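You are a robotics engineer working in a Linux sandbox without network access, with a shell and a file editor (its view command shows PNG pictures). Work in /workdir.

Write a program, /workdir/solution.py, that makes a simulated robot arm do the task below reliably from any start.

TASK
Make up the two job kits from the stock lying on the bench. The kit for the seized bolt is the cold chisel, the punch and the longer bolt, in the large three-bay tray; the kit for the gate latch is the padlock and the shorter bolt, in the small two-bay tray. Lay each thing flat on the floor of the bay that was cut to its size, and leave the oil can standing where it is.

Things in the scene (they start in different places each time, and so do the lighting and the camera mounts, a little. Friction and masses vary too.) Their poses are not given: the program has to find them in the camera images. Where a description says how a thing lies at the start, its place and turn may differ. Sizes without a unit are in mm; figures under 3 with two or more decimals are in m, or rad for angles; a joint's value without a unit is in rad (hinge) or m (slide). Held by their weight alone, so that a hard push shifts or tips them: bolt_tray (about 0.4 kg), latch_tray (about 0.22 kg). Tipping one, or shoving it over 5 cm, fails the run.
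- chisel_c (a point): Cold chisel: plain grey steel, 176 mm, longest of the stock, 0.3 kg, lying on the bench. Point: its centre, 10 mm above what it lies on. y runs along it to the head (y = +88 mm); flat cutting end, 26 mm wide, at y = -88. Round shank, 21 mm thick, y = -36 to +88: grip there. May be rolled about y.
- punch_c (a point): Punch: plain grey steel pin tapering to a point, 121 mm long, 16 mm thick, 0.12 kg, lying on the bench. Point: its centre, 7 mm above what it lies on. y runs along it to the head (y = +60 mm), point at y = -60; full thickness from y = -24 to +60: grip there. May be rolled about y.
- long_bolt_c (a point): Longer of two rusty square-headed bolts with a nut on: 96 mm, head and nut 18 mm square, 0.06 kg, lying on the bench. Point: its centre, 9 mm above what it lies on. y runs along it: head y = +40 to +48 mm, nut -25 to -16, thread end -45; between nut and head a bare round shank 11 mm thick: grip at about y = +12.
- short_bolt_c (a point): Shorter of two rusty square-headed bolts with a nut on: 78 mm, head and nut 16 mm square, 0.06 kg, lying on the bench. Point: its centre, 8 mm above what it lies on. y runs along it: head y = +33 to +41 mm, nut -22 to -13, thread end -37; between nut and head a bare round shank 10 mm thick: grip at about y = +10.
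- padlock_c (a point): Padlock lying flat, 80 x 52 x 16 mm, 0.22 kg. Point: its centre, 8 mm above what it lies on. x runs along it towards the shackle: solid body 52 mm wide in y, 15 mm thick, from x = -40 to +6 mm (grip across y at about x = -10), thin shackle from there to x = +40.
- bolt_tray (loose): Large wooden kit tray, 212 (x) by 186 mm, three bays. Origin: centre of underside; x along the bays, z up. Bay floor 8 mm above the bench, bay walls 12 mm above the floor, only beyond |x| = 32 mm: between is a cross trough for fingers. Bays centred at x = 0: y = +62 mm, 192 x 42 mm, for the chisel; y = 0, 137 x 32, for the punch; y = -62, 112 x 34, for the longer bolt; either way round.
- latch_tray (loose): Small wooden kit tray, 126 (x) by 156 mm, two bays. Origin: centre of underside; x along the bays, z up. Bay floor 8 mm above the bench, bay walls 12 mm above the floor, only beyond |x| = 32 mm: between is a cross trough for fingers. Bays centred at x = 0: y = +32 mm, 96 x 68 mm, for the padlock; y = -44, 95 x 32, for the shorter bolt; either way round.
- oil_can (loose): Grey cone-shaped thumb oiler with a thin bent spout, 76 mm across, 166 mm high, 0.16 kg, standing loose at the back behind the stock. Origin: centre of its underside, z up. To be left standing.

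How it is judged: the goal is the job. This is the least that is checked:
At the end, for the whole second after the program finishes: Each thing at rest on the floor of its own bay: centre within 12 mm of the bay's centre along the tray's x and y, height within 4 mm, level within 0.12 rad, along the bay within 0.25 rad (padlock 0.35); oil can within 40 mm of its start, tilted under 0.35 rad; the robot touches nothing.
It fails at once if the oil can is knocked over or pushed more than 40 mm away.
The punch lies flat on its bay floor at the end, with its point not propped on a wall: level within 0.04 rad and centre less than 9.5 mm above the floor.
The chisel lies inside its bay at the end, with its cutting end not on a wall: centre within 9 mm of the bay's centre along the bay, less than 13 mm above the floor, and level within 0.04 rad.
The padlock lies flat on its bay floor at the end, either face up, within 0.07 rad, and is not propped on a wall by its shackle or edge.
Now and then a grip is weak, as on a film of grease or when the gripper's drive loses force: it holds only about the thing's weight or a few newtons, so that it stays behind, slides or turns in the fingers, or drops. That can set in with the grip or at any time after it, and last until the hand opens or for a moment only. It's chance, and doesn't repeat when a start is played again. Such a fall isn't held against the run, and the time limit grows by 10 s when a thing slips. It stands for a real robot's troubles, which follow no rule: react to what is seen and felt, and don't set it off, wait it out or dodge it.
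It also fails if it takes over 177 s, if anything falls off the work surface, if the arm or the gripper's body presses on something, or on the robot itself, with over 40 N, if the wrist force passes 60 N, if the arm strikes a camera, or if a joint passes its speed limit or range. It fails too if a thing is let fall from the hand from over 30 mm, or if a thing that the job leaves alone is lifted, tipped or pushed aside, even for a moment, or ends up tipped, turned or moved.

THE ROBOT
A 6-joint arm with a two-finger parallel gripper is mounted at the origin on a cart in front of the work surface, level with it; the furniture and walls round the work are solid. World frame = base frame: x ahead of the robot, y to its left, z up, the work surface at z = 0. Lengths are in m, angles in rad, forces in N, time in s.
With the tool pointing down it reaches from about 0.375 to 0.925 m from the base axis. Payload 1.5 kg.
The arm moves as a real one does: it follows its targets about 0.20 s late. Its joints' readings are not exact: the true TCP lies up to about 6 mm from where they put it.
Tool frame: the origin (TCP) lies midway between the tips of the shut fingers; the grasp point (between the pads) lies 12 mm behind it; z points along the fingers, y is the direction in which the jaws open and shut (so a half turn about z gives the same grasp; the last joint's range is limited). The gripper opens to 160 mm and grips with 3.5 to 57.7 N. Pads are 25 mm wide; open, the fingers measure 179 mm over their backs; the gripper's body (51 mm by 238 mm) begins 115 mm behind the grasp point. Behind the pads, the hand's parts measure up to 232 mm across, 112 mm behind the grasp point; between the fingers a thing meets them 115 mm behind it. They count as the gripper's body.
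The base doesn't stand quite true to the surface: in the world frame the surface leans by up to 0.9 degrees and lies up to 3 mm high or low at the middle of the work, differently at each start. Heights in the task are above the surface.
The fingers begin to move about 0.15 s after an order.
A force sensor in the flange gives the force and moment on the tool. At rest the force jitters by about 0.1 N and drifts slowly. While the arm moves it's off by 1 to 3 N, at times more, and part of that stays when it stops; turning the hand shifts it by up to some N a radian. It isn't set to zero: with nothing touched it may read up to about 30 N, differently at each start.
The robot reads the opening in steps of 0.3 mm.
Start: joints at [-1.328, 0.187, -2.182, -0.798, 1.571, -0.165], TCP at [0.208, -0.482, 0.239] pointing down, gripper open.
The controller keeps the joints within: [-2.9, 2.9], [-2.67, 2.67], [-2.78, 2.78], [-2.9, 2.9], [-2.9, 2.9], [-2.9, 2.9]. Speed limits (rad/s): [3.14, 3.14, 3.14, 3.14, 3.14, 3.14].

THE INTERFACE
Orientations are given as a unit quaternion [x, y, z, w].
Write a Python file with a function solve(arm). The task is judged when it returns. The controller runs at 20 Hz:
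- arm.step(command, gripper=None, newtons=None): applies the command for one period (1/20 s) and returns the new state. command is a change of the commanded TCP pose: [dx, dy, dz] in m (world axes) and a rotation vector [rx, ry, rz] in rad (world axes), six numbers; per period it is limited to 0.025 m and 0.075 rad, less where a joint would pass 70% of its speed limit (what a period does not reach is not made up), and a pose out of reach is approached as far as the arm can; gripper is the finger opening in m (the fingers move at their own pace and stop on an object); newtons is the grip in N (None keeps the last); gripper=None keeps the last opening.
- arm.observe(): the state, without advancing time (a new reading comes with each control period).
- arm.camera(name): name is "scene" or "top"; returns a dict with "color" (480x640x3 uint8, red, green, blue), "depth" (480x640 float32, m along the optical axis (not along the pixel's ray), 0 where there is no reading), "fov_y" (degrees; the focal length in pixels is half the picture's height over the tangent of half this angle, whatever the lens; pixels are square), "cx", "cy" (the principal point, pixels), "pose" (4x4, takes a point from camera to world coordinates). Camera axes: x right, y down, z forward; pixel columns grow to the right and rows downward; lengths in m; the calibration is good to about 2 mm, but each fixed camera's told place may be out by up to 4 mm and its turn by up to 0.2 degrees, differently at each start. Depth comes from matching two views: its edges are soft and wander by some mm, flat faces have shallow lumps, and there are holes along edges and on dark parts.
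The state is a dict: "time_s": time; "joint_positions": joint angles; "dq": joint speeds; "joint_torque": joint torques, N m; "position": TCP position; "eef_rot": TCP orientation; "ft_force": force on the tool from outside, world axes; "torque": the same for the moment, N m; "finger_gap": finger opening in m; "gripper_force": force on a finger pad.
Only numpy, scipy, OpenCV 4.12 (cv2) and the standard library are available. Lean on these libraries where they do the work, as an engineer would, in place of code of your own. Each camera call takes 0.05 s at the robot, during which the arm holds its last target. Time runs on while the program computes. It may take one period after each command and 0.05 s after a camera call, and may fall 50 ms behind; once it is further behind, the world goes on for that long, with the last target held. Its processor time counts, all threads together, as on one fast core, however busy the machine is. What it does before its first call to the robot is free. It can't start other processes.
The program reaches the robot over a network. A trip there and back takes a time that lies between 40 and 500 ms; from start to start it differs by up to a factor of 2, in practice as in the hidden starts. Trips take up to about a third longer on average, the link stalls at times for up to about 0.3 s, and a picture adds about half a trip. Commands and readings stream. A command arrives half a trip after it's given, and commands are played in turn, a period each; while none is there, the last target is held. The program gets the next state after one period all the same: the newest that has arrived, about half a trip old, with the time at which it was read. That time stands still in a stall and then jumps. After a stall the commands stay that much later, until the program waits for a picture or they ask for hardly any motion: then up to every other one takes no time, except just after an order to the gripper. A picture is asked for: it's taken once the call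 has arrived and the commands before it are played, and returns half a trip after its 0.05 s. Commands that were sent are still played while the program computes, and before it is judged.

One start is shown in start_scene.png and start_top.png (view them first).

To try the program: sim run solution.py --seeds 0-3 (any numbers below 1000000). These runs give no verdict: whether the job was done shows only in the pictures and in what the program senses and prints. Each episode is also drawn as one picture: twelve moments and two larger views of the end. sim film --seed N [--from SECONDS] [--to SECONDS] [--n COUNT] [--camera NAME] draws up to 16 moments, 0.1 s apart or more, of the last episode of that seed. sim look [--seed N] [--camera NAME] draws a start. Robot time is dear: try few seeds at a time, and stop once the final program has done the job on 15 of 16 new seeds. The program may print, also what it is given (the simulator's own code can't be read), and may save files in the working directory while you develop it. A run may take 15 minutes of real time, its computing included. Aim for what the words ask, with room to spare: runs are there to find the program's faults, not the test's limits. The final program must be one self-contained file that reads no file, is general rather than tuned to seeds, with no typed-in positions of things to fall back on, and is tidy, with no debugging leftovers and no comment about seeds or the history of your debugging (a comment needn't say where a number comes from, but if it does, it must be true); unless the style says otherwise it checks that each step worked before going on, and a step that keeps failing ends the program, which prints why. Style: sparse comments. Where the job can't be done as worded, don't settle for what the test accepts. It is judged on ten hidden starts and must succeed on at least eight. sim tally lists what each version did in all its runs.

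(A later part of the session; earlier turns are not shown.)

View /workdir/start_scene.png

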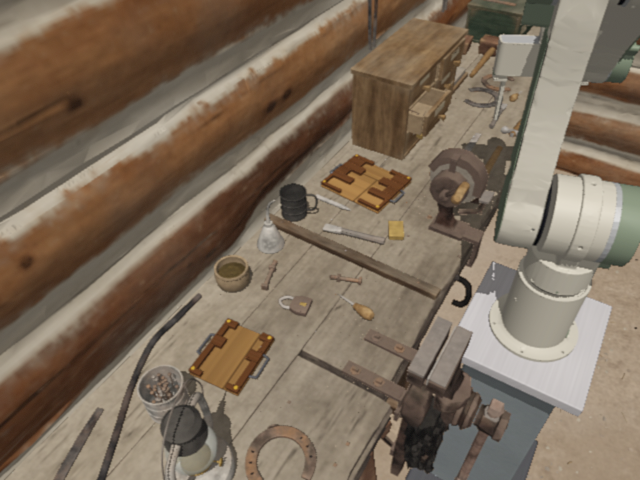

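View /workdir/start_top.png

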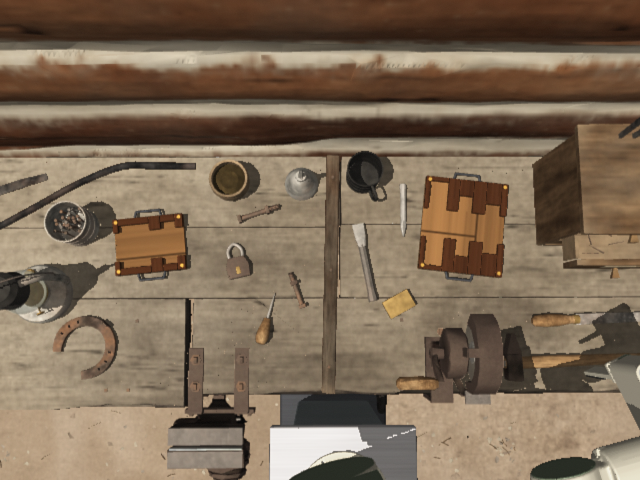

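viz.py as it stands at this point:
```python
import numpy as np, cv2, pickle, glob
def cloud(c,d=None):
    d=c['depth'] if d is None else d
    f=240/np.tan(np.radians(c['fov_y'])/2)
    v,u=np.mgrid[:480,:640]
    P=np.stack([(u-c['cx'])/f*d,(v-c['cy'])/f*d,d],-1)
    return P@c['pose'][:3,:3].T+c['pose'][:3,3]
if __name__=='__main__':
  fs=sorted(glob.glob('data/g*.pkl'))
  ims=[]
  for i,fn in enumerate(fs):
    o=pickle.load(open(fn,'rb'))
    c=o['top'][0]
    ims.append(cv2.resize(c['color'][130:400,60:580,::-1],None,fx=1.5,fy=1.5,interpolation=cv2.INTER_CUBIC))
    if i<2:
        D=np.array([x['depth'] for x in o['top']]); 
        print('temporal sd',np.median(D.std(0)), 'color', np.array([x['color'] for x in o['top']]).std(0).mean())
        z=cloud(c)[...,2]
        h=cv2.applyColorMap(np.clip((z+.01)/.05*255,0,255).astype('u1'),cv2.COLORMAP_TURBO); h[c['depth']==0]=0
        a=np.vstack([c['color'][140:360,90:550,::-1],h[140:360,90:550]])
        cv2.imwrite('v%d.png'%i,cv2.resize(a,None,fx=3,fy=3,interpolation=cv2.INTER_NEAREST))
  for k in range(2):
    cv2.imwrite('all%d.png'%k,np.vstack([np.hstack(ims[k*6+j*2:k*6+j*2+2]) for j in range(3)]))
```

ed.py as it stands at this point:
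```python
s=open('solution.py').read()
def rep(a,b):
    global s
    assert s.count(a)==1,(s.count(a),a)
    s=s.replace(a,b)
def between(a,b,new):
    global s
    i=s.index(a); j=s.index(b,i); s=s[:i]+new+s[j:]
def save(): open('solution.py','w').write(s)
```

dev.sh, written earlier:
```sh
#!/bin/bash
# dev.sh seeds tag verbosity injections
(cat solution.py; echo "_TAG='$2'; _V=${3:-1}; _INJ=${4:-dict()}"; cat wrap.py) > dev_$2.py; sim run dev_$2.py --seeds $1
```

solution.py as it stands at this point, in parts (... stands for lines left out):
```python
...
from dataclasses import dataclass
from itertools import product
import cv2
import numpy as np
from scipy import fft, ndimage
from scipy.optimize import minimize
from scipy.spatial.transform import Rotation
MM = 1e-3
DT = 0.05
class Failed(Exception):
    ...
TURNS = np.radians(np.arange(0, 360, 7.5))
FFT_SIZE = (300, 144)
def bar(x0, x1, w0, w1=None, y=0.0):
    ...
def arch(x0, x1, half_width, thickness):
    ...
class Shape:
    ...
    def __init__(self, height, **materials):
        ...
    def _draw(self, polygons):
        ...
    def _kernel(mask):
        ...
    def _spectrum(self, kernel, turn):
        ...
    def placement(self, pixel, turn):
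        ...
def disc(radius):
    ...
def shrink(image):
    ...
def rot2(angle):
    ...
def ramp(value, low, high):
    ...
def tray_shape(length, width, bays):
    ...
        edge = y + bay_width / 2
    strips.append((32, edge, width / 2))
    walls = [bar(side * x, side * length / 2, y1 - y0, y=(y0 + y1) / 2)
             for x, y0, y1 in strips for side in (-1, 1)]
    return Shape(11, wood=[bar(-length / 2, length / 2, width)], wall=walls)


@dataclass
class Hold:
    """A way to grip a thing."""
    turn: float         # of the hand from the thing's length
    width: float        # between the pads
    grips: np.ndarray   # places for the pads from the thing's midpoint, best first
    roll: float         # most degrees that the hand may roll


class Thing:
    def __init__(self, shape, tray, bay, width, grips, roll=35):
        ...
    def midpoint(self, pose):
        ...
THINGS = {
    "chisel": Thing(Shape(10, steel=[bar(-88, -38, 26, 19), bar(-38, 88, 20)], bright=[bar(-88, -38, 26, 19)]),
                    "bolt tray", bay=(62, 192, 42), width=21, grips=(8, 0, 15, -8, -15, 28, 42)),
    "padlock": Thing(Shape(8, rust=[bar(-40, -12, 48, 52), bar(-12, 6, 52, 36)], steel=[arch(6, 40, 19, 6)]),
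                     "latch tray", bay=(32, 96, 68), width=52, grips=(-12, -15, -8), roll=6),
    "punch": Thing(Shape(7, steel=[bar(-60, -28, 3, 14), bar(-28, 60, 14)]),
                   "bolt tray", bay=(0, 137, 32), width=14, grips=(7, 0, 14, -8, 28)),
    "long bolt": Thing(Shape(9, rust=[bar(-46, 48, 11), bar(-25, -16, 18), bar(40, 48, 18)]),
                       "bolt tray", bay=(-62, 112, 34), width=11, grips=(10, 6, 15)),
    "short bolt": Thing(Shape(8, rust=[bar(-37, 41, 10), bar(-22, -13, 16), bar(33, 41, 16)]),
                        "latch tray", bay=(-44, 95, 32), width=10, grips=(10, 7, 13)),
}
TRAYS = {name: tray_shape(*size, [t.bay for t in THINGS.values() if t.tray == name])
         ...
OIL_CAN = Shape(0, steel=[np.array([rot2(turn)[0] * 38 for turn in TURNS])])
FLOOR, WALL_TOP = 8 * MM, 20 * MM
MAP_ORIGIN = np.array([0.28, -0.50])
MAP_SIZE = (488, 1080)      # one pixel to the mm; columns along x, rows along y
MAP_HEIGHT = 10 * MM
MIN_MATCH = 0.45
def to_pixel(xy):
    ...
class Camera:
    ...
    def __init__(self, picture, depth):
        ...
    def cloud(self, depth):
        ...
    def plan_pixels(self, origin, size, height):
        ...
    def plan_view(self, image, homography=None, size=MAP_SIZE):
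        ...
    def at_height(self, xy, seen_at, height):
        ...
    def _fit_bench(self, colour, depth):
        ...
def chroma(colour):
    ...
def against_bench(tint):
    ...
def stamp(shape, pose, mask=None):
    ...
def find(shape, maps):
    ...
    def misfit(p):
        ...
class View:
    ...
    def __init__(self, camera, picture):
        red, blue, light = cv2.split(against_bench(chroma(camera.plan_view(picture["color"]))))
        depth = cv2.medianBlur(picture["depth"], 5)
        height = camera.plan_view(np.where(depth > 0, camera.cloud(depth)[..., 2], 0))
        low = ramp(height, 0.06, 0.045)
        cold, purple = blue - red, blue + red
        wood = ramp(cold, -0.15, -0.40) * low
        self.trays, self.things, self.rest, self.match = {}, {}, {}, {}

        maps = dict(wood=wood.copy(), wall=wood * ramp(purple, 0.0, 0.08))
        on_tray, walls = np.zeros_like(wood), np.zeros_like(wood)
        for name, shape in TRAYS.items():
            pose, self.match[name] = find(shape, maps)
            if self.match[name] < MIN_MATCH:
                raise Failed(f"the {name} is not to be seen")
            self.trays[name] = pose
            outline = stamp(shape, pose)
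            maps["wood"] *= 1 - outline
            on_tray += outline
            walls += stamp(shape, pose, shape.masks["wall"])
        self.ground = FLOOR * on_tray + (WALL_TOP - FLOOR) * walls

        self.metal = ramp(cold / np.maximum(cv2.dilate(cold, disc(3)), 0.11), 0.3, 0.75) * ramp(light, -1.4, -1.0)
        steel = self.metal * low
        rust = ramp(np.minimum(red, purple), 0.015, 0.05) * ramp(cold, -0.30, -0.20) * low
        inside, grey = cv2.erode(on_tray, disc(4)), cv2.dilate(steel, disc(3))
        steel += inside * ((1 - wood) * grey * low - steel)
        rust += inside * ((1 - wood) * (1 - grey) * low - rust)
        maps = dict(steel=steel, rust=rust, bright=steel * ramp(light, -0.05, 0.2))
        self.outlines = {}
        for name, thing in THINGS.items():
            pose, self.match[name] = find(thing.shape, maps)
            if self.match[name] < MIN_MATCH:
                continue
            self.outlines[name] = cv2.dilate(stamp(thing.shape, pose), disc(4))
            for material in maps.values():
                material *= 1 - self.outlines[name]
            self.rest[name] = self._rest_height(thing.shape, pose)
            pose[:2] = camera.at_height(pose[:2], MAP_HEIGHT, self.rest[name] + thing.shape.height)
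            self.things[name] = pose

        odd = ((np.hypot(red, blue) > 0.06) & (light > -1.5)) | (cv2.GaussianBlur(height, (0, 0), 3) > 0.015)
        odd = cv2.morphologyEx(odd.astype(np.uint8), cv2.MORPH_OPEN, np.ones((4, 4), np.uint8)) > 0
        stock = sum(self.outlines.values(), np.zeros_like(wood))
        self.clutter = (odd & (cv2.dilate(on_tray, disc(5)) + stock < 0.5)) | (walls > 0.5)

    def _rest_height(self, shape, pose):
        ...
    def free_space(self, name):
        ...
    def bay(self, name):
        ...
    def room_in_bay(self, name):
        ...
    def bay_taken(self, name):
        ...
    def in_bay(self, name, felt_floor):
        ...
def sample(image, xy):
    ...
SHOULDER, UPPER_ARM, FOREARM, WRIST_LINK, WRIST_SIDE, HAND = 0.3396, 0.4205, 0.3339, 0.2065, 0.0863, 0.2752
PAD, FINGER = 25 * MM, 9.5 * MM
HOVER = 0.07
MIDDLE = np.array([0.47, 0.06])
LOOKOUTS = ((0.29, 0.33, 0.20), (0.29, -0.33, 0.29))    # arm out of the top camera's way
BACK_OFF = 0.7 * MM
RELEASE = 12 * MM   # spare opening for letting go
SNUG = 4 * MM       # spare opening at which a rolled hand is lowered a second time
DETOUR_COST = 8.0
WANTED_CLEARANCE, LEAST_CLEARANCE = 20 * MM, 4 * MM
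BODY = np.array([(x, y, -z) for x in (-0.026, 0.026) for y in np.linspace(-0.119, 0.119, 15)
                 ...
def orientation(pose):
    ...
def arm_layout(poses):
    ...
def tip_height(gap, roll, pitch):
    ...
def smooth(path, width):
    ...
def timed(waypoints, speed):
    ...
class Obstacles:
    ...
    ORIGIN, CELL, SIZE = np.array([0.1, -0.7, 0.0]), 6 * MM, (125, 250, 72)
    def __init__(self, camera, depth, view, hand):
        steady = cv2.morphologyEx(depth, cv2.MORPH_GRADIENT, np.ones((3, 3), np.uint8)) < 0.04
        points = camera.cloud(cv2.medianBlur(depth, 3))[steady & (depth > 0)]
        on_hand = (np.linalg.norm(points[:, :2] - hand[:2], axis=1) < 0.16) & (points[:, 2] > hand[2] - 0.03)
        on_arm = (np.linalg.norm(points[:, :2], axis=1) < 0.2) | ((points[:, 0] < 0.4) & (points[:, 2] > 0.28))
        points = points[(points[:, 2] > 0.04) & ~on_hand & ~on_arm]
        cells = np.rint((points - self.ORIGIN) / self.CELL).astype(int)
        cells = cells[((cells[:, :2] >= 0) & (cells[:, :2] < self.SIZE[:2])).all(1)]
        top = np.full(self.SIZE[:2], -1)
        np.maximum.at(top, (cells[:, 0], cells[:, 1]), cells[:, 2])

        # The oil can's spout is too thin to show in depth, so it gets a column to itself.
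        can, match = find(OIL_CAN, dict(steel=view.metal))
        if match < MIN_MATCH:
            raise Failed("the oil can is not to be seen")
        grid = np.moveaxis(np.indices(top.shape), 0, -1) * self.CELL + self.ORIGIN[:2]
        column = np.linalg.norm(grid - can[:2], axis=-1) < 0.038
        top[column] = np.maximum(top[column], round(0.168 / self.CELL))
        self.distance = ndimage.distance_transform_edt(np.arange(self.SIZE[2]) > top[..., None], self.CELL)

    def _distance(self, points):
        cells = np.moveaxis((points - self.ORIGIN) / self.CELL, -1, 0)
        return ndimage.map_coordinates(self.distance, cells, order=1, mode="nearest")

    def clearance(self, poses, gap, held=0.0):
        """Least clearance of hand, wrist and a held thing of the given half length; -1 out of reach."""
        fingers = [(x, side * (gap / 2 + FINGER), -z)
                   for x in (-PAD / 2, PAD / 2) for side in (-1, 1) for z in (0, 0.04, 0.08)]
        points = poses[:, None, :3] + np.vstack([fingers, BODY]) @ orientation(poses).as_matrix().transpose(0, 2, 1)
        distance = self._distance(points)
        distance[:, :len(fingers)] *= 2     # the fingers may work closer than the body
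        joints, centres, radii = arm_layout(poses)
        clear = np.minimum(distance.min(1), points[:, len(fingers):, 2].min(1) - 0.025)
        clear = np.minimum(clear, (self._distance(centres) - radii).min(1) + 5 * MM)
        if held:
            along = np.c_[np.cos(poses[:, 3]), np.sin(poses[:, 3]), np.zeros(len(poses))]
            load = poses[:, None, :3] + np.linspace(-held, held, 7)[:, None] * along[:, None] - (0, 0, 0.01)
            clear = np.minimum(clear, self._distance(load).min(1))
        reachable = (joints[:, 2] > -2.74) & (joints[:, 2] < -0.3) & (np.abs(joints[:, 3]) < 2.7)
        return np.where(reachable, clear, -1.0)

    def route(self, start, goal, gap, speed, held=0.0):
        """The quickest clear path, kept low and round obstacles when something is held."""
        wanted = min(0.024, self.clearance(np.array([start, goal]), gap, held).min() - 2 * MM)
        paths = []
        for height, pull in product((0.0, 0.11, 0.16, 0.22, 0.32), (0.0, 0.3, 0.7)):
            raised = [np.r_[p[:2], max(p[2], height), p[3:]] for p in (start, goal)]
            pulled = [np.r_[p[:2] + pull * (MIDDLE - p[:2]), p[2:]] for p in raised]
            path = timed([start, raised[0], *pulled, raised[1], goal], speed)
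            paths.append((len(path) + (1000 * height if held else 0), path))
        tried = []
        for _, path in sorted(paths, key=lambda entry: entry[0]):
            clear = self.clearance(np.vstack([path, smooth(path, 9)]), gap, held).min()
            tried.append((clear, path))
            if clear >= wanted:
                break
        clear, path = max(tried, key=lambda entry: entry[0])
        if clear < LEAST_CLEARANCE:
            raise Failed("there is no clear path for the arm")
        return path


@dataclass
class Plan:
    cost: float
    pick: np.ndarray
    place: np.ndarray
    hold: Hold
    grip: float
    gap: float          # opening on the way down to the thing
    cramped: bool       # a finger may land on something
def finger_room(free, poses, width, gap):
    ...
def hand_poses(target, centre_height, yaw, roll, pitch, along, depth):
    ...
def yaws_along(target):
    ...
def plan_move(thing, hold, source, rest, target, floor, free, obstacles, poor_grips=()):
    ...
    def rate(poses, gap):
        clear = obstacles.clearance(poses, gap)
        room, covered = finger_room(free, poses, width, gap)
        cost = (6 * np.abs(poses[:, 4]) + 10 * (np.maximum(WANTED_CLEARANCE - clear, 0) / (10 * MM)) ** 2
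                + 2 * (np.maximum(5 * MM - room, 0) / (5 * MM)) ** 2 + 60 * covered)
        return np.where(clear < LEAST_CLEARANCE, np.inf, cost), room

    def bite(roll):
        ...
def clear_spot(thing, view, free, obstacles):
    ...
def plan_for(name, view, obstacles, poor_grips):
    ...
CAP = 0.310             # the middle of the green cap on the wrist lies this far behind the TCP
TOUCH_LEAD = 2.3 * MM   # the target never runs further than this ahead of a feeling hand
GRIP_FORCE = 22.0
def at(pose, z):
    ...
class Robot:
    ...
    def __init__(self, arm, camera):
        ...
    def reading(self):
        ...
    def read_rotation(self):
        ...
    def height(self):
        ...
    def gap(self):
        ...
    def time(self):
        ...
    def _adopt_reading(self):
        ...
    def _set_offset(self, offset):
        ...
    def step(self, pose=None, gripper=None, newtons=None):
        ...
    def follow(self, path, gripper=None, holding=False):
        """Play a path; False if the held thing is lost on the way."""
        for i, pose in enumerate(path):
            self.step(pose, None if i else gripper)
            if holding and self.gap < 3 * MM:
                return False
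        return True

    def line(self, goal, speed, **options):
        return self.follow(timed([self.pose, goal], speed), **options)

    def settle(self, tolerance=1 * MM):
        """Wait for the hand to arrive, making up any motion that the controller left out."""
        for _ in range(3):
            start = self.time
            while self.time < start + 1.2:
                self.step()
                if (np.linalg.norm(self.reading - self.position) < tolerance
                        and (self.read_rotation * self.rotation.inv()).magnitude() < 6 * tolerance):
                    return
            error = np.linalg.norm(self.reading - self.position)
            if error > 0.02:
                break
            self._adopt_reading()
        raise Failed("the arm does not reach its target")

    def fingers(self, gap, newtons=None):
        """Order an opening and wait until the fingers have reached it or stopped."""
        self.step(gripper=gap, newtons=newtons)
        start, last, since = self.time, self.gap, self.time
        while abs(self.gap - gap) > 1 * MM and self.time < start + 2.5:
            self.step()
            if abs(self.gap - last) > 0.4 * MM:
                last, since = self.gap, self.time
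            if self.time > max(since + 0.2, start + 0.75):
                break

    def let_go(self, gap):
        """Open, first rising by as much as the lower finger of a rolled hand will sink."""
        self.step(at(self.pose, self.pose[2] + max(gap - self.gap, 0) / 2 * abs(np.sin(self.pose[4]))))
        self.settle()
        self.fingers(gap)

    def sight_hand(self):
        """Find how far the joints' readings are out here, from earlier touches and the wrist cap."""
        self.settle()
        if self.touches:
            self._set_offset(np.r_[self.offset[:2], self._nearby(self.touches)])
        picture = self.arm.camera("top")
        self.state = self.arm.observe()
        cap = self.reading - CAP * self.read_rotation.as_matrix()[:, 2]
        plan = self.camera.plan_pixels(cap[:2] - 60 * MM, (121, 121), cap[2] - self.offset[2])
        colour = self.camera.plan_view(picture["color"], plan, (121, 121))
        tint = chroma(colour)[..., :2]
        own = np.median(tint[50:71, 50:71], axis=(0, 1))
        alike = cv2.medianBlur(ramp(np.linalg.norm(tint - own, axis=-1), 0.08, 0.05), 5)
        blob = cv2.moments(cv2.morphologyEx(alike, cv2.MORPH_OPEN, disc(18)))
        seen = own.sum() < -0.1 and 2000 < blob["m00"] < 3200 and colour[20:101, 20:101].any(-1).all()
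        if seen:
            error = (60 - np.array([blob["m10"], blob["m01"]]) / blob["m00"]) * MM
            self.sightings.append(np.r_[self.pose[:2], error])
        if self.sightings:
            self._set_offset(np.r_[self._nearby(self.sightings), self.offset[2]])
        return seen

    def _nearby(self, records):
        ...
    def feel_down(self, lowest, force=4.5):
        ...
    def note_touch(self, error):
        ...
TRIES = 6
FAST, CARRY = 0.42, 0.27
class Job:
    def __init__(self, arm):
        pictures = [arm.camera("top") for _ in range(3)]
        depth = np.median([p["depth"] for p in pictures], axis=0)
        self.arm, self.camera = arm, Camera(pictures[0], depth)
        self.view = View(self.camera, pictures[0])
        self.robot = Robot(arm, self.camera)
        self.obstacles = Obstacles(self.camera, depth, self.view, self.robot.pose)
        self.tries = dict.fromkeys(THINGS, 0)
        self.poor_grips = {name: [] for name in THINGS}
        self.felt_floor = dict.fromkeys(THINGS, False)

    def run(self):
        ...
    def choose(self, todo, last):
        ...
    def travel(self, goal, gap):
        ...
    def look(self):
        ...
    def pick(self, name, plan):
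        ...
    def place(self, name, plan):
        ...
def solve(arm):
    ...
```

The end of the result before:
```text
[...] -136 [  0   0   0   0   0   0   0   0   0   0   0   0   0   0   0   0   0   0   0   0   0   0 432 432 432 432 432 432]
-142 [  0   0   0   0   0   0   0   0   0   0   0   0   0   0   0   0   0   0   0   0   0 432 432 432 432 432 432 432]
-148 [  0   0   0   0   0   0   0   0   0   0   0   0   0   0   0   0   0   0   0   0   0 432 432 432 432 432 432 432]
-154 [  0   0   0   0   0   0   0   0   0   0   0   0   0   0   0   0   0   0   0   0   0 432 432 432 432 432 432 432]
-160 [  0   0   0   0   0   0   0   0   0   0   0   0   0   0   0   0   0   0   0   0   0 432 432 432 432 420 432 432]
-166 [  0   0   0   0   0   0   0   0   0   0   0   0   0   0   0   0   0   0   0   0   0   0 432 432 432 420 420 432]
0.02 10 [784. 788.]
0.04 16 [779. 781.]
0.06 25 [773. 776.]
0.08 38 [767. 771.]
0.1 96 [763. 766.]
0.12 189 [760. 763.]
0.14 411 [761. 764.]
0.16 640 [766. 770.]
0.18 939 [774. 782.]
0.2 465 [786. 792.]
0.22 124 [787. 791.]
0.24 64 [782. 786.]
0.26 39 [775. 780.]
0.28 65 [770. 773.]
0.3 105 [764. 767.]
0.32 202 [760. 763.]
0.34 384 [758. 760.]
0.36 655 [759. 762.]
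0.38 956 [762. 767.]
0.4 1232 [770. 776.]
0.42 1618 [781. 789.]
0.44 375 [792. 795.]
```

```bash
cd /workdir; cat > t8.py <<'E'
import pickle,glob
from solution import *
import viz
ims=[]
for fn in sorted(glob.glob('data/g2*.pkl'))[:3]:
    o=pickle.load(open(fn,'rb')); d=np.median([x['depth'] for x in o['top'][:3]],0); cam=Camera(o['top'][0],d); B=np.linalg.inv(cam.bench)
    im=np.zeros((900,640,3),'u1')
    for n,col in (('top',(0,255,0)),('scene',(0,160,255))):
      for c in o[n][:3]:
        P=viz.cloud(c)[c['depth']>0]@B[:3,:3].T+B[:3,3]; P=P[(P[:,0]>.6)&(P[:,0]<.752)&(P[:,1]>-.12)&(P[:,1]<.0)&(P[:,2]>.012)&(P[:,2]<.12)]
        im[(300-P[:,2]*2000).astype(int),((P[:,0]-.6)*2000).astype(int)]=col
        Q=P[P[:,2]>.03]; im[(-Q[:,1]*2000+330).astype(int),((Q[:,0]-.6)*2000).astype(int)]=col
    for z in (0,50,100): cv2.line(im,(0,300-2*z),(320,300-2*z),(255,255,255))
    c=o['scene'][0]; f=240/np.tan(np.radians(c['fov_y'])/2)
    def pr(p): q=(cam.bench[:3,:3]@p+cam.bench[:3,3]-c['pose'][:3,3])@c['pose'][:3,:3]; return q[:2]/q[2]*f+[c['cx'],c['cy']]
    u=pr(np.array([.705,-.055,.04])); cr=cv2.resize(cv2.getRectSubPix(c['color'][...,::-1].copy(),(80,80),tuple(u)),None,fx=4,fy=4,interpolation=2)
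    for z in (0,.08):
        for a in np.arange(0,6.3,.3): cv2.circle(cr,tuple(((pr(np.array([.708+.04*np.cos(a),-.055+.04*np.sin(a),z]))-u)*4+160).astype(int)),1,(0,0,255))
    im[580:900,:320]=cr
    pv=cam.plan_view(o['top'][0]['color'])[380:500,320:480,::-1][::-1]; im[330:570,320:640]=cv2.resize(pv,None,fx=2,fy=2)
    ims.append(im)
cv2.imwrite('a.png',np.hstack(ims))
E
python3 t8.py
```

View /workdir/a.png

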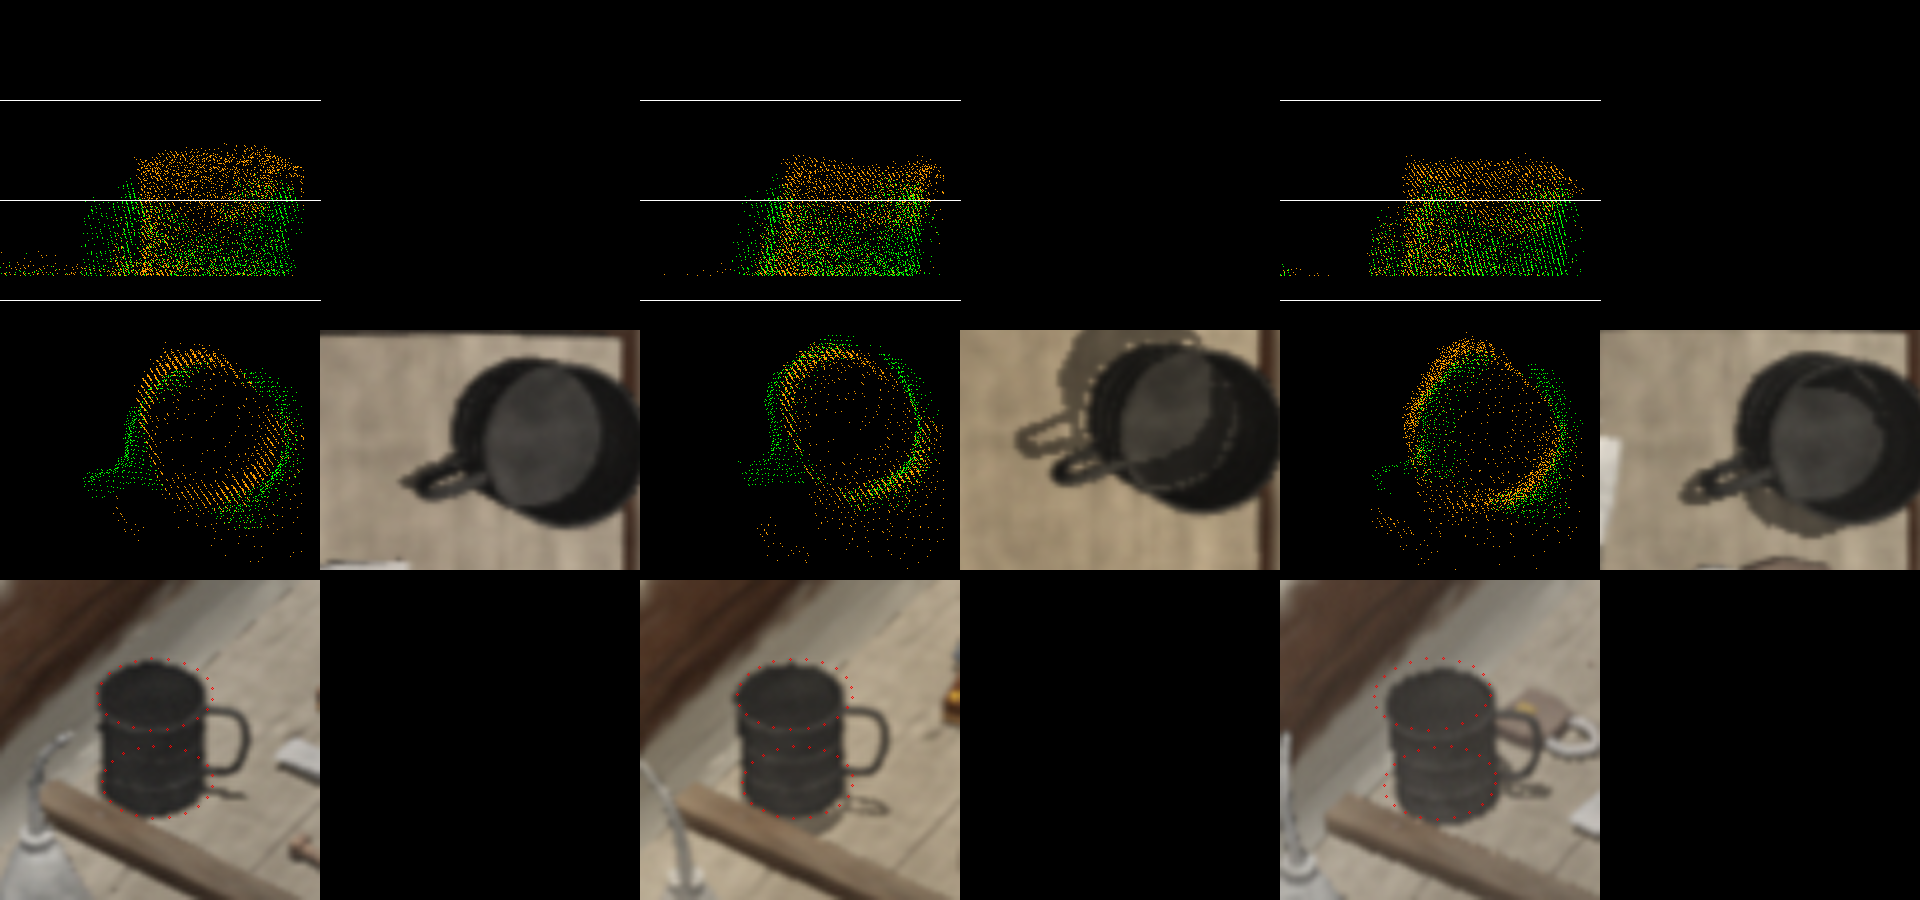

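```bash
cd /workdir; python3 - <<'E'
from ed import *
between("        steady = cv2.morph","        # The oil can's spout",'''        points = camera.cloud(depth)
        height = np.where(depth > 0, points[..., 2], 0).astype(np.float32)
        smeared = cv2.dilate(height, np.ones((5, 5), np.uint8)) - height > 0.07
        points = points[(height > 0.028) & ~smeared]
        on_hand = (np.linalg.norm(points[:, :2] - hand[:2], axis=1) < 0.16) & (points[:, 2] > hand[2] - 0.03)
        on_arm = (np.linalg.norm(points[:, :2], axis=1) < 0.2) | ((points[:, 0] < 0.4) & (points[:, 2] > 0.28))
        on_work = (sample(view.ground + sum(view.outlines.values()), points) > 0) & (points[:, 2] < 0.1)
        points = points[~(on_hand | on_arm | on_work)]
        cells = np.rint((points[:, :2] - self.ORIGIN[:2]) / self.CELL).astype(int)
        inside = ((cells >= 0) & (cells < self.SIZE[:2])).all(1)
        top = np.zeros(self.SIZE[:2])
        np.maximum.at(top, tuple(cells[inside].T), points[inside, 2])

        # Thin rims and handles read far too low, so whatever stands up counts as mug-high at least.
        standing = ndimage.binary_dilation(top > 0.043, iterations=6, mask=top > 0)
        top = np.where(ndimage.binary_fill_holes(standing), np.maximum(top, 0.085), -1.0)

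''')
rep("top[column] = np.maximum(top[column], round(0.168 / self.CELL))","top[column] = np.maximum(top[column], 0.168)")
rep("self.distance = ndimage.distance_transform_edt(np.arange(self.SIZE[2]) > top[..., None], self.CELL)","levels = (np.arange(self.SIZE[2]) - 0.5) * self.CELL\n        self.distance = ndimage.distance_transform_edt(levels > top[..., None], self.CELL)")
rep("def clearance(self, poses, gap, held=0.0):","def clearance(self, poses, gap, held=0.0, finger_weight=1.0):")
rep("distance[:, :len(fingers)] *= 2     # the fingers may work closer than the body","distance[:, :len(fingers)] *= finger_weight")
rep("clear = obstacles.clearance(poses, gap)\n        room,","clear = obstacles.clearance(poses, gap, finger_weight=1.6)\n        room,")
rep("        wanted = min(0.024, self.clearance(np.array([start, goal]), gap, held).min() - 2 * MM)\n","        ends = np.array([start, goal])\n        at_ends = np.maximum(self.clearance(ends, gap, held), 0) - 2 * MM\n")
between("        tried = []","\n\n@dataclass\nclass Plan",'''        passable = []
        for _, path in sorted(paths, key=lambda entry: entry[0]):
            poses = np.vstack([path, smooth(path, 9)])      # as commanded, and as the arm cuts the corners
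            away = np.linalg.norm(poses[:, None, :3] - ends[:, :3], axis=-1)
            wanted = np.minimum((at_ends + 0.2 * np.maximum(away - 0.02, 0)).min(1), 0.025)
            clear = self.clearance(poses, gap, held)
            if (clear >= wanted).all():
                return path
            if (clear >= np.minimum(wanted, 2 * LEAST_CLEARANCE)).all():
                passable.append(((clear - wanted).min(), path))
        if not passable:
            raise Failed("there is no clear path for the arm")
        return max(passable, key=lambda entry: entry[0])[1]
''')
save()
E
cat > t9.py <<'E'
import pickle,glob
from solution import *
import viz
ims=[]
for fn in sorted(glob.glob('data/g2*.pkl'))[1:3]:
    o=pickle.load(open(fn,'rb')); d=np.median([x['depth'] for x in o['top'][:3]],0); cam=Camera(o['top'][0],d); B=np.linalg.inv(cam.bench)
    ob=Obstacles(cam,d,View(cam,o['top'][0]),o['s']['position']); H=(ob.distance==0).sum(2)*.006
    D=np.array([x['depth'] for x in o['scene']]); ds=np.median(D,0); ok=(cv2.morphologyEx(ds,cv2.MORPH_GRADIENT,np.ones((3,3)))<.04)&(ds>0)
    P=viz.cloud(o['scene'][0],ds)[ok]@B[:3,:3].T+B[:3,3]; P=P[(P[:,2]>.045)&(P[:,2]<.35)&(P[:,0]>.2)&(P[:,0]<.84)&(P[:,1]>-.65)&(P[:,1]<.78)]
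    out=ob._distance(P)
    h=cv2.applyColorMap(np.clip(H/.4*255,0,255).astype('u1'),cv2.COLORMAP_TURBO); h=cv2.resize(h,None,fx=6,fy=6,interpolation=0)
    for p,e in zip(P,out):
        if e>.01: cv2.circle(h,(int((p[1]+.703)*1e3),int((p[0]-.097)*1e3)),1,(255,255,255) if e>.02 else (0,0,255),-1)
    ims.append(h[::-1,::-1][60:])
cv2.imwrite('a.png',np.vstack(ims))
E
python3 t9.py; OMP_NUM_THREADS=1 python3 t2.py
```

View /workdir/a.png

```text
2177447_941 padlock    t0.04 cost   0.5 [ 0.515 -0.128] [27.  3.  0.] [ 0.445 -0.282] [-4.  0.  0.] gap 18 grip -12   [28. 26.] route 21 zmax 0.07 [ 5. 28. 26. 94. 34. 33.]
2177811_981 short bolt t0.19 cost  11.7 [0.582 0.19 ] [-132.    0.   24.] [ 0.424 -0.04 ] [ 0.  0. 24.] gap 18 grip 8   [19. 83.] route 44 zmax 0.07 [21. 19. 83. 32. 26. 52.]
z328229 padlock    t0.04 cost   0.0 [ 0.621 -0.094] [15.  0.  0.] [0.577 0.448] [2. 0. 0.] gap 18 grip -12   [37. 49.] route 64 zmax 0.16 [ 9.  9. 49. 37. 28. 65.]
z336343 short bolt t0.34 cost  15.8 [ 0.56  -0.067] [ 2.  3. 32.] [ 0.473 -0.35 ] [ 10. -25.  32.] gap 18 grip 5   [16. 21.] route 30 zmax 0.07 [19. 16. 21. 19. 19. 21.]
z343696 short bolt t0.10 cost  14.2 [ 0.694 -0.144] [-55.  10. -32.] [0.596 0.361] [  1.   3. -32.] gap 18 grip 5   [11. 64.] route 70 zmax 0.16 [11. 11. 64. 11. 11. 76.]
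z349283 padlock    t0.14 cost  11.1 [0.561 0.189] [121.   0.  16.] [0.49  0.473] [-7.  0. 16.] gap 18 grip -8 CR  [42. 36.] route 43 zmax 0.07 [40. 42. 36. 52. 30. 39.]
z350162 padlock    t0.08 cost  10.0 [0.609 0.155] [-26.   0.   0.] [0.56 0.2 ] [-90.   0.   0.] gap 18 grip 0  END [24. 38.] route 26 zmax 0.07 [32. 32. 41. 24. 24. 41.]
z350162 long bolt  t0.38 cost  14.4 [ 0.496 -0.121] [-46.  -3.  24.] [ 0.506 -0.354] [ -4. -30.  24.] gap 18 grip 9   [22. 15.] route 26 zmax 0.07 [15. 22. 15. 66. 30. 15.]
z353364 long bolt  t0.13 cost   5.6 [ 0.588 -0.094] [  5. -15.   8.] [ 0.627 -0.338] [ -3. -25.   8.] gap 18 grip 9   [23. 29.] route 27 zmax 0.07 [ 8.  8. 29. 34. 32. 29.]
z359350 padlock    t0.07 cost  10.0 [0.577 0.115] [-5.  0.  0.] [ 0.56 -0.06] [-90.   0.   0.] gap 18 grip 0  END [51. 33.] route 31 zmax 0.07 [26. 51. 41. 57. 52. 29.]
z361731 long bolt  t0.43 cost  22.4 [0.552 0.087] [ -9.   0. -24.] [ 0.54 -0.36] [-180.   35.  -24.] gap 18 grip 9   [20. 13.] route 69 zmax 0.16 [20. 20. 13. 32. 30. 20.]
z362136 long bolt  t0.30 cost  15.0 [ 0.564 -0.049] [ -5. -15.   8.] [ 0.56  -0.356] [-10. -30.   8.] gap 18 grip 9   [21. 11.] route 37 zmax 0.07 [18. 21. 11. 28. 28. 18.]
z369130 punch      t0.06 cost   2.4 [ 0.686 -0.14 ] [-8.  0. -8.] [ 0.515 -0.304] [-180.    6.   -8.] gap 18 grip 7   [19. 23.] route 55 zmax 0.07 [ 7.  7. 23. 19. 19. 23.]
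z369130 long bolt  t0.49 cost  17.0 [ 0.537 -0.129] [ 57. -15.  24.] [ 0.51  -0.365] [  0. -35.  24.] gap 18 grip 9   [20. 13.] route 26 zmax 0.07 [22. 20. 13. 60. 34. 22.]
z381771 short bolt t0.17 cost  26.4 [ 0.685 -0.177] [-20.   0.  -8.] [0.5   0.259] [-90.   0.  -8.] gap 18 grip 0  END [21. 49.] route 61 zmax 0.11 [21. 21. 49. 21. 21. 85.]
z386817 long bolt  t0.29 cost  20.9 [ 0.646 -0.129] [6. 0. 0.] [ 0.591 -0.14 ] [0. 0. 0.] gap 18 grip 9   [22. 36.] route 13 zmax 0.07 [30. 30. 36. 22. 22. 29.]
z386966 long bolt  t0.46 cost  11.8 [0.494 0.093] [ -1.  15. -16.] [ 0.586 -0.369] [-177.   35.  -16.] gap 18 grip 14   [21. 18.] route 69 zmax 0.16 [25. 21. 18. 48. 48. 25.]
```

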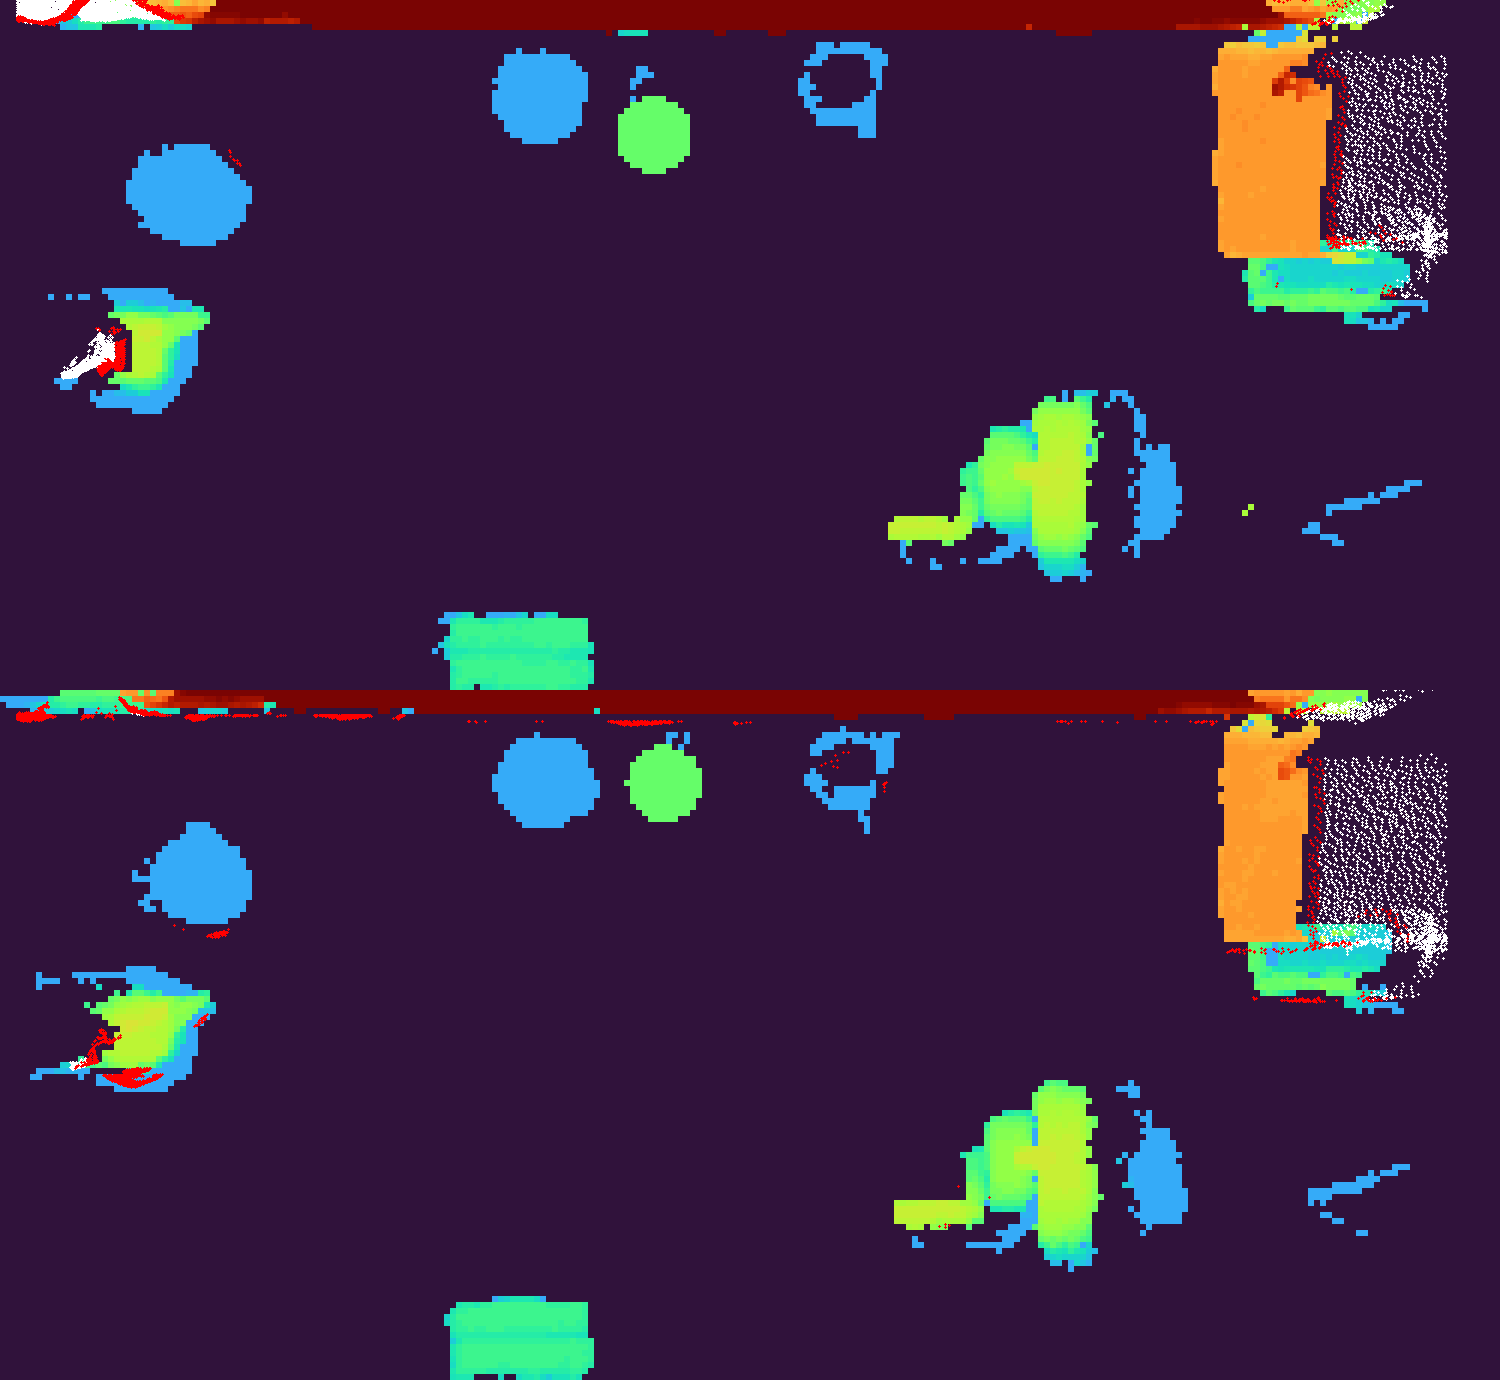

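```bash
cd /workdir; python3 - <<'E'
from ed import *
rep("top = np.where(ndimage.binary_fill_holes(standing), np.maximum(top, 0.085), -1.0)","standing = ndimage.binary_fill_holes(standing | ndimage.binary_closing(standing, disc(3)))\n        top = np.where(standing, np.maximum(top, 0.085), -1.0)")
rep('''        depth = np.median([p["depth"] for p in pictures], axis=0)
''','''        depths = np.array([p["depth"] for p in pictures])
        depth = depths.sum(0) / np.maximum((depths > 0).sum(0), 1).astype(np.float32)
''')
rep("for _ in range(3)]\n        depths","for _ in range(4)]\n        depths")
rep("odd = ((np.hypot(red, blue) > 0.06) & (light > -1.5)) | (cv2.GaussianBlur(height, (0, 0), 3) > 0.015)","""raised = cv2.GaussianBlur(height, (0, 0), 3)
        odd = np.where(light > -1.5, np.hypot(red, blue) > 0.06, raised > 0.005) | (raised > 0.015)""")
between("    def settle(","    def fingers(",'''    def settle(self, tolerance=1 * MM):
        """Wait for the hand to catch up with its target; False if it stays a little short."""
        start = self.time
        while self.time < start + 1.5:
            self.step()
            error = np.linalg.norm(self.reading - self.position)
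            if error < tolerance and (self.read_rotation * self.rotation.inv()).magnitude() < 6 * tolerance:
                return True
        if error > 0.02:
            raise Failed("the arm does not reach its target")
        return False

''')
rep('''        self.settle()
        if self.touches:''','''        if not self.settle():
            self._adopt_reading()
            self.settle()
        if self.touches:''')
rep('''        while self.time < start + 1.5:
            self.step()
            error''','''        while True:
            self.step()
            error''')
rep('''                return True
        if error > 0.02:
            raise Failed("the arm does not reach its target")
        return False
''','''                return True
            if self.time > start + 1.5:
                if error > 0.02:
                    raise Failed("the arm does not reach its target")
                return False
''')
save()
E
sed -i "s/d=np.median(\[x\['depth'\] for x in o\['top'\]\[:3\]\],0)/D=np.array([x['depth'] for x in o['top']]); d=D.sum(0)\/np.maximum((D>0).sum(0),1).astype('f4')/" t2.py t9.py
cat > t10.py <<'E'
import pickle,glob,solution
from solution import *
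from multiprocessing import Pool
f0=solution.find
def one(fn):
    o=pickle.load(open(fn,'rb'))
    pics=[o['top'][0]]*2 if isinstance(o,dict) else [o[1][0][2],o[1][-1][2]]
    cam=Camera(pics[0],pics[0]['depth']); keep=[]
    def f(s,m): keep[:]=[m]; return f0(s,m)
    solution.find=f; v=View(cam,pics[1])
    return [v.match[n] for n in THINGS]+[f0(t.shape,keep[0])[1] for t in THINGS.values()]
r=np.array(Pool(4).map(one,glob.glob('data/*[0-9][0-9].pkl'))); print(len(r),'true min',r[:,:5].min(0).round(2),'false max',r[:,5:].max(0).round(2),np.median(r[:,5:],0).round(2))
E
OMP_NUM_THREADS=1 python3 t10.py; OMP_NUM_THREADS=1 python3 t2.py | cut -c1-200; ./dev.sh 34 f 1
```

```text
50 true min [0.83 0.92 0.68 0.77 0.66] false max [0.71 0.71 0.65 0.56 0.61] [0.36 0.63 0.58 0.43 0.49]
2177447_941 padlock    t0.04 cost   0.5 [ 0.515 -0.128] [27.  3.  0.] [ 0.445 -0.282] [-4.  0.  0.] gap 18 grip -12   [28. 24.] route 21 zmax 0.07 [ 0. 28. 24. 94. 36. 38.]
2177475_944 padlock    t0.03 cost   3.5 [ 0.648 -0.131] [0. 0. 0.] [0.47  0.405] [7. 0. 0.] gap 8 grip -12   [10. 60.] route 65 zmax 0.16 [14. 14. 60. 10. 10. 71.]
2177811_981 short bolt t0.19 cost  11.7 [0.582 0.19 ] [-132.    0.   24.] [ 0.424 -0.04 ] [ 0.  0. 24.] gap 18 grip 8   [19. 83.] route 44 zmax 0.07 [22. 19. 83. 32. 27. 54.]
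z328229 padlock    t0.03 cost   0.0 [ 0.621 -0.094] [15.  0.  0.] [0.577 0.448] [2. 0. 0.] gap 18 grip -12   [37. 49.] route 64 zmax 0.16 [ 9.  9. 49. 37. 29. 70.]
z336343 short bolt t0.31 cost  15.0 [ 0.565 -0.067] [ 2.  0. 24.] [ 0.478 -0.35 ] [ 10. -20.  24.] gap 18 grip 8   [20. 12.] route 30 zmax 0.07 [12. 20. 12. 36. 27. 12.]
z343696 short bolt t0.09 cost  14.2 [ 0.694 -0.144] [-55.  10. -32.] [0.596 0.361] [  1.   3. -32.] gap 18 grip 5   [11. 65.] route 70 zmax 0.16 [11. 11. 65. 11. 11. 76.]
z349283 padlock    t0.13 cost  11.1 [0.561 0.189] [121.   0.  16.] [0.49  0.473] [-7.  0. 16.] gap 18 grip -8 CR  [42. 36.] route 43 zmax 0.07 [40. 42. 36. 52. 31. 39.]
z350162 padlock    t0.08 cost  10.0 [0.609 0.155] [-26.   0.   0.] [0.56 0.2 ] [-90.   0.   0.] gap 18 grip 0  END [24. 38.] route 26 zmax 0.07 [32. 32. 41. 24. 24. 41.]
z350162 long bolt  t0.35 cost  13.9 [ 0.496 -0.121] [-46.  -6.  24.] [ 0.506 -0.353] [ -4. -30.  24.] gap 18 grip 9   [17. 16.] route 26 zmax 0.07 [16. 17. 16. 74. 32. 16.]
z353364 long bolt  t0.13 cost   4.8 [ 0.588 -0.094] [  4. -15.   8.] [ 0.627 -0.338] [ -3. -20.   8.] gap 18 grip 9   [23. 18.] route 27 zmax 0.07 [ 8.  8. 18. 34. 32. 18.]
z359350 padlock    t0.07 cost  10.0 [0.577 0.115] [-5.  0.  0.] [ 0.56 -0.06] [-90.   0.   0.] gap 18 grip 0  END [51. 33.] route 31 zmax 0.07 [26. 51. 41. 57. 52. 29.]
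z361731 long bolt  t0.41 cost  18.3 [0.539 0.089] [ -9. -15.  24.] [ 0.517 -0.358] [  0. -30.  24.] gap 18 grip 14   [13. 14.] route 43 zmax 0.07 [14. 13. 14. 33. 33. 14.]
z362136 long bolt  t0.31 cost  15.2 [ 0.564 -0.049] [ -5. -15.   8.] [ 0.56  -0.356] [-10. -30.   8.] gap 18 grip 9   [21. 11.] route 37 zmax 0.07 [18. 21. 11. 28. 28. 18.]
z369130 punch      t0.06 cost   2.4 [ 0.686 -0.14 ] [-8.  0. -8.] [ 0.515 -0.304] [-180.    6.   -8.] gap 18 grip 7   [17. 23.] route 55 zmax 0.07 [ 8.  8. 23. 17. 17. 23.]
z369130 long bolt  t0.48 cost  17.0 [ 0.537 -0.129] [ 57. -15.  24.] [ 0.51  -0.365] [  0. -35.  24.] gap 18 grip 9   [20. 13.] route 26 zmax 0.07 [22. 20. 13. 60. 25. 22.]
z381771 short bolt t0.17 cost  24.1 [ 0.685 -0.178] [-20.   0.  -8.] [0.5   0.259] [-90.   0.  -8.] gap 18 grip 0  END [20. 50.] route 51 zmax 0.11 [20. 20. 50. 20. 20. 86.]
z386817 long bolt  t0.30 cost  20.4 [ 0.646 -0.129] [6. 0. 0.] [ 0.591 -0.14 ] [0. 0. 0.] gap 18 grip 9   [22. 36.] route 13 zmax 0.07 [26. 26. 36. 22. 22. 29.]
z386966 long bolt  t0.42 cost  11.8 [0.494 0.093] [ -1.  15. -16.] [ 0.586 -0.369] [-177.   35.  -16.] gap 18 grip 14   [21. 18.] route 69 zmax 0.16 [25. 21. 18. 48. 48. 25.]
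seed 34: ran (104.22 s, 2.89 s of it while the program computed)
  peaks (forces smoothed over 0.04 s; joint_speed as a share of its limit): {'wrist_N': 29.16, 'joint_speed': 0.5}
  printed:
    6.3 padlock cost 0.0 [509.6 -68.3   0.7] [11.2  0.   0. ] [ 460.6 -299.3    8.7] [9. 0. 0.] gap 70 grip -12   rest 0 m0.99
    26.2 chisel cost 0.8 [430.8 100.8   2.4] [5.3 0.  8. ] [503.7 462.6  10.4] [3.4 0.  8. ] gap 39 grip 8   rest 0 m0.91
    44.6 punch cost 0.1 [406.5 224.1   0.7] [-31.8   0.    0. ] [493.9 399.8   8.7] [3.4 0.  0. ] gap 32 grip 7   rest 0 m0.76
    61.5 long bolt cost 9.0 [591.1 137.8  11.7] [ 67. -15.  32.] [514.  340.   19.8] [  3.5 -10.   32. ] gap 29 grip 14   rest 0 m0.80
    81.7 short bolt cost 26.9 [ 685.2 -177.7    2.4] [-20.   0.  -8.] [420.   98.9   2.4] [-90.   0.  -8.] gap 96 grip 0  END rest 0 m0.80
    102.0 short bolt cost 19.9 [424.  101.9   9. ] [  0.   6. -32.] [ 484.4 -372.1   21.9] [-171.   30.  -32.] gap 28 grip 5   rest 0 m0.78
    Stopped: there is no clear path for the arm.
    END chise d[-0.3  0.4] a1 room[7.5 6.9] m0.83; padlo d[-0.8 -3.2] a-0 room[7.2 4.8] m0.95; punch d[-2.4 -0.6] a0 room[6.1 8.4] m0.83; long  d[-0.2 -0.3] a-1 room[8.1 6.8] m0.80 trays moved [1.3, 0.2]
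    data/rf_381771.pkl
seed 34 drawn, picture: /workdir/pics/film_53_34.png
1 run
```

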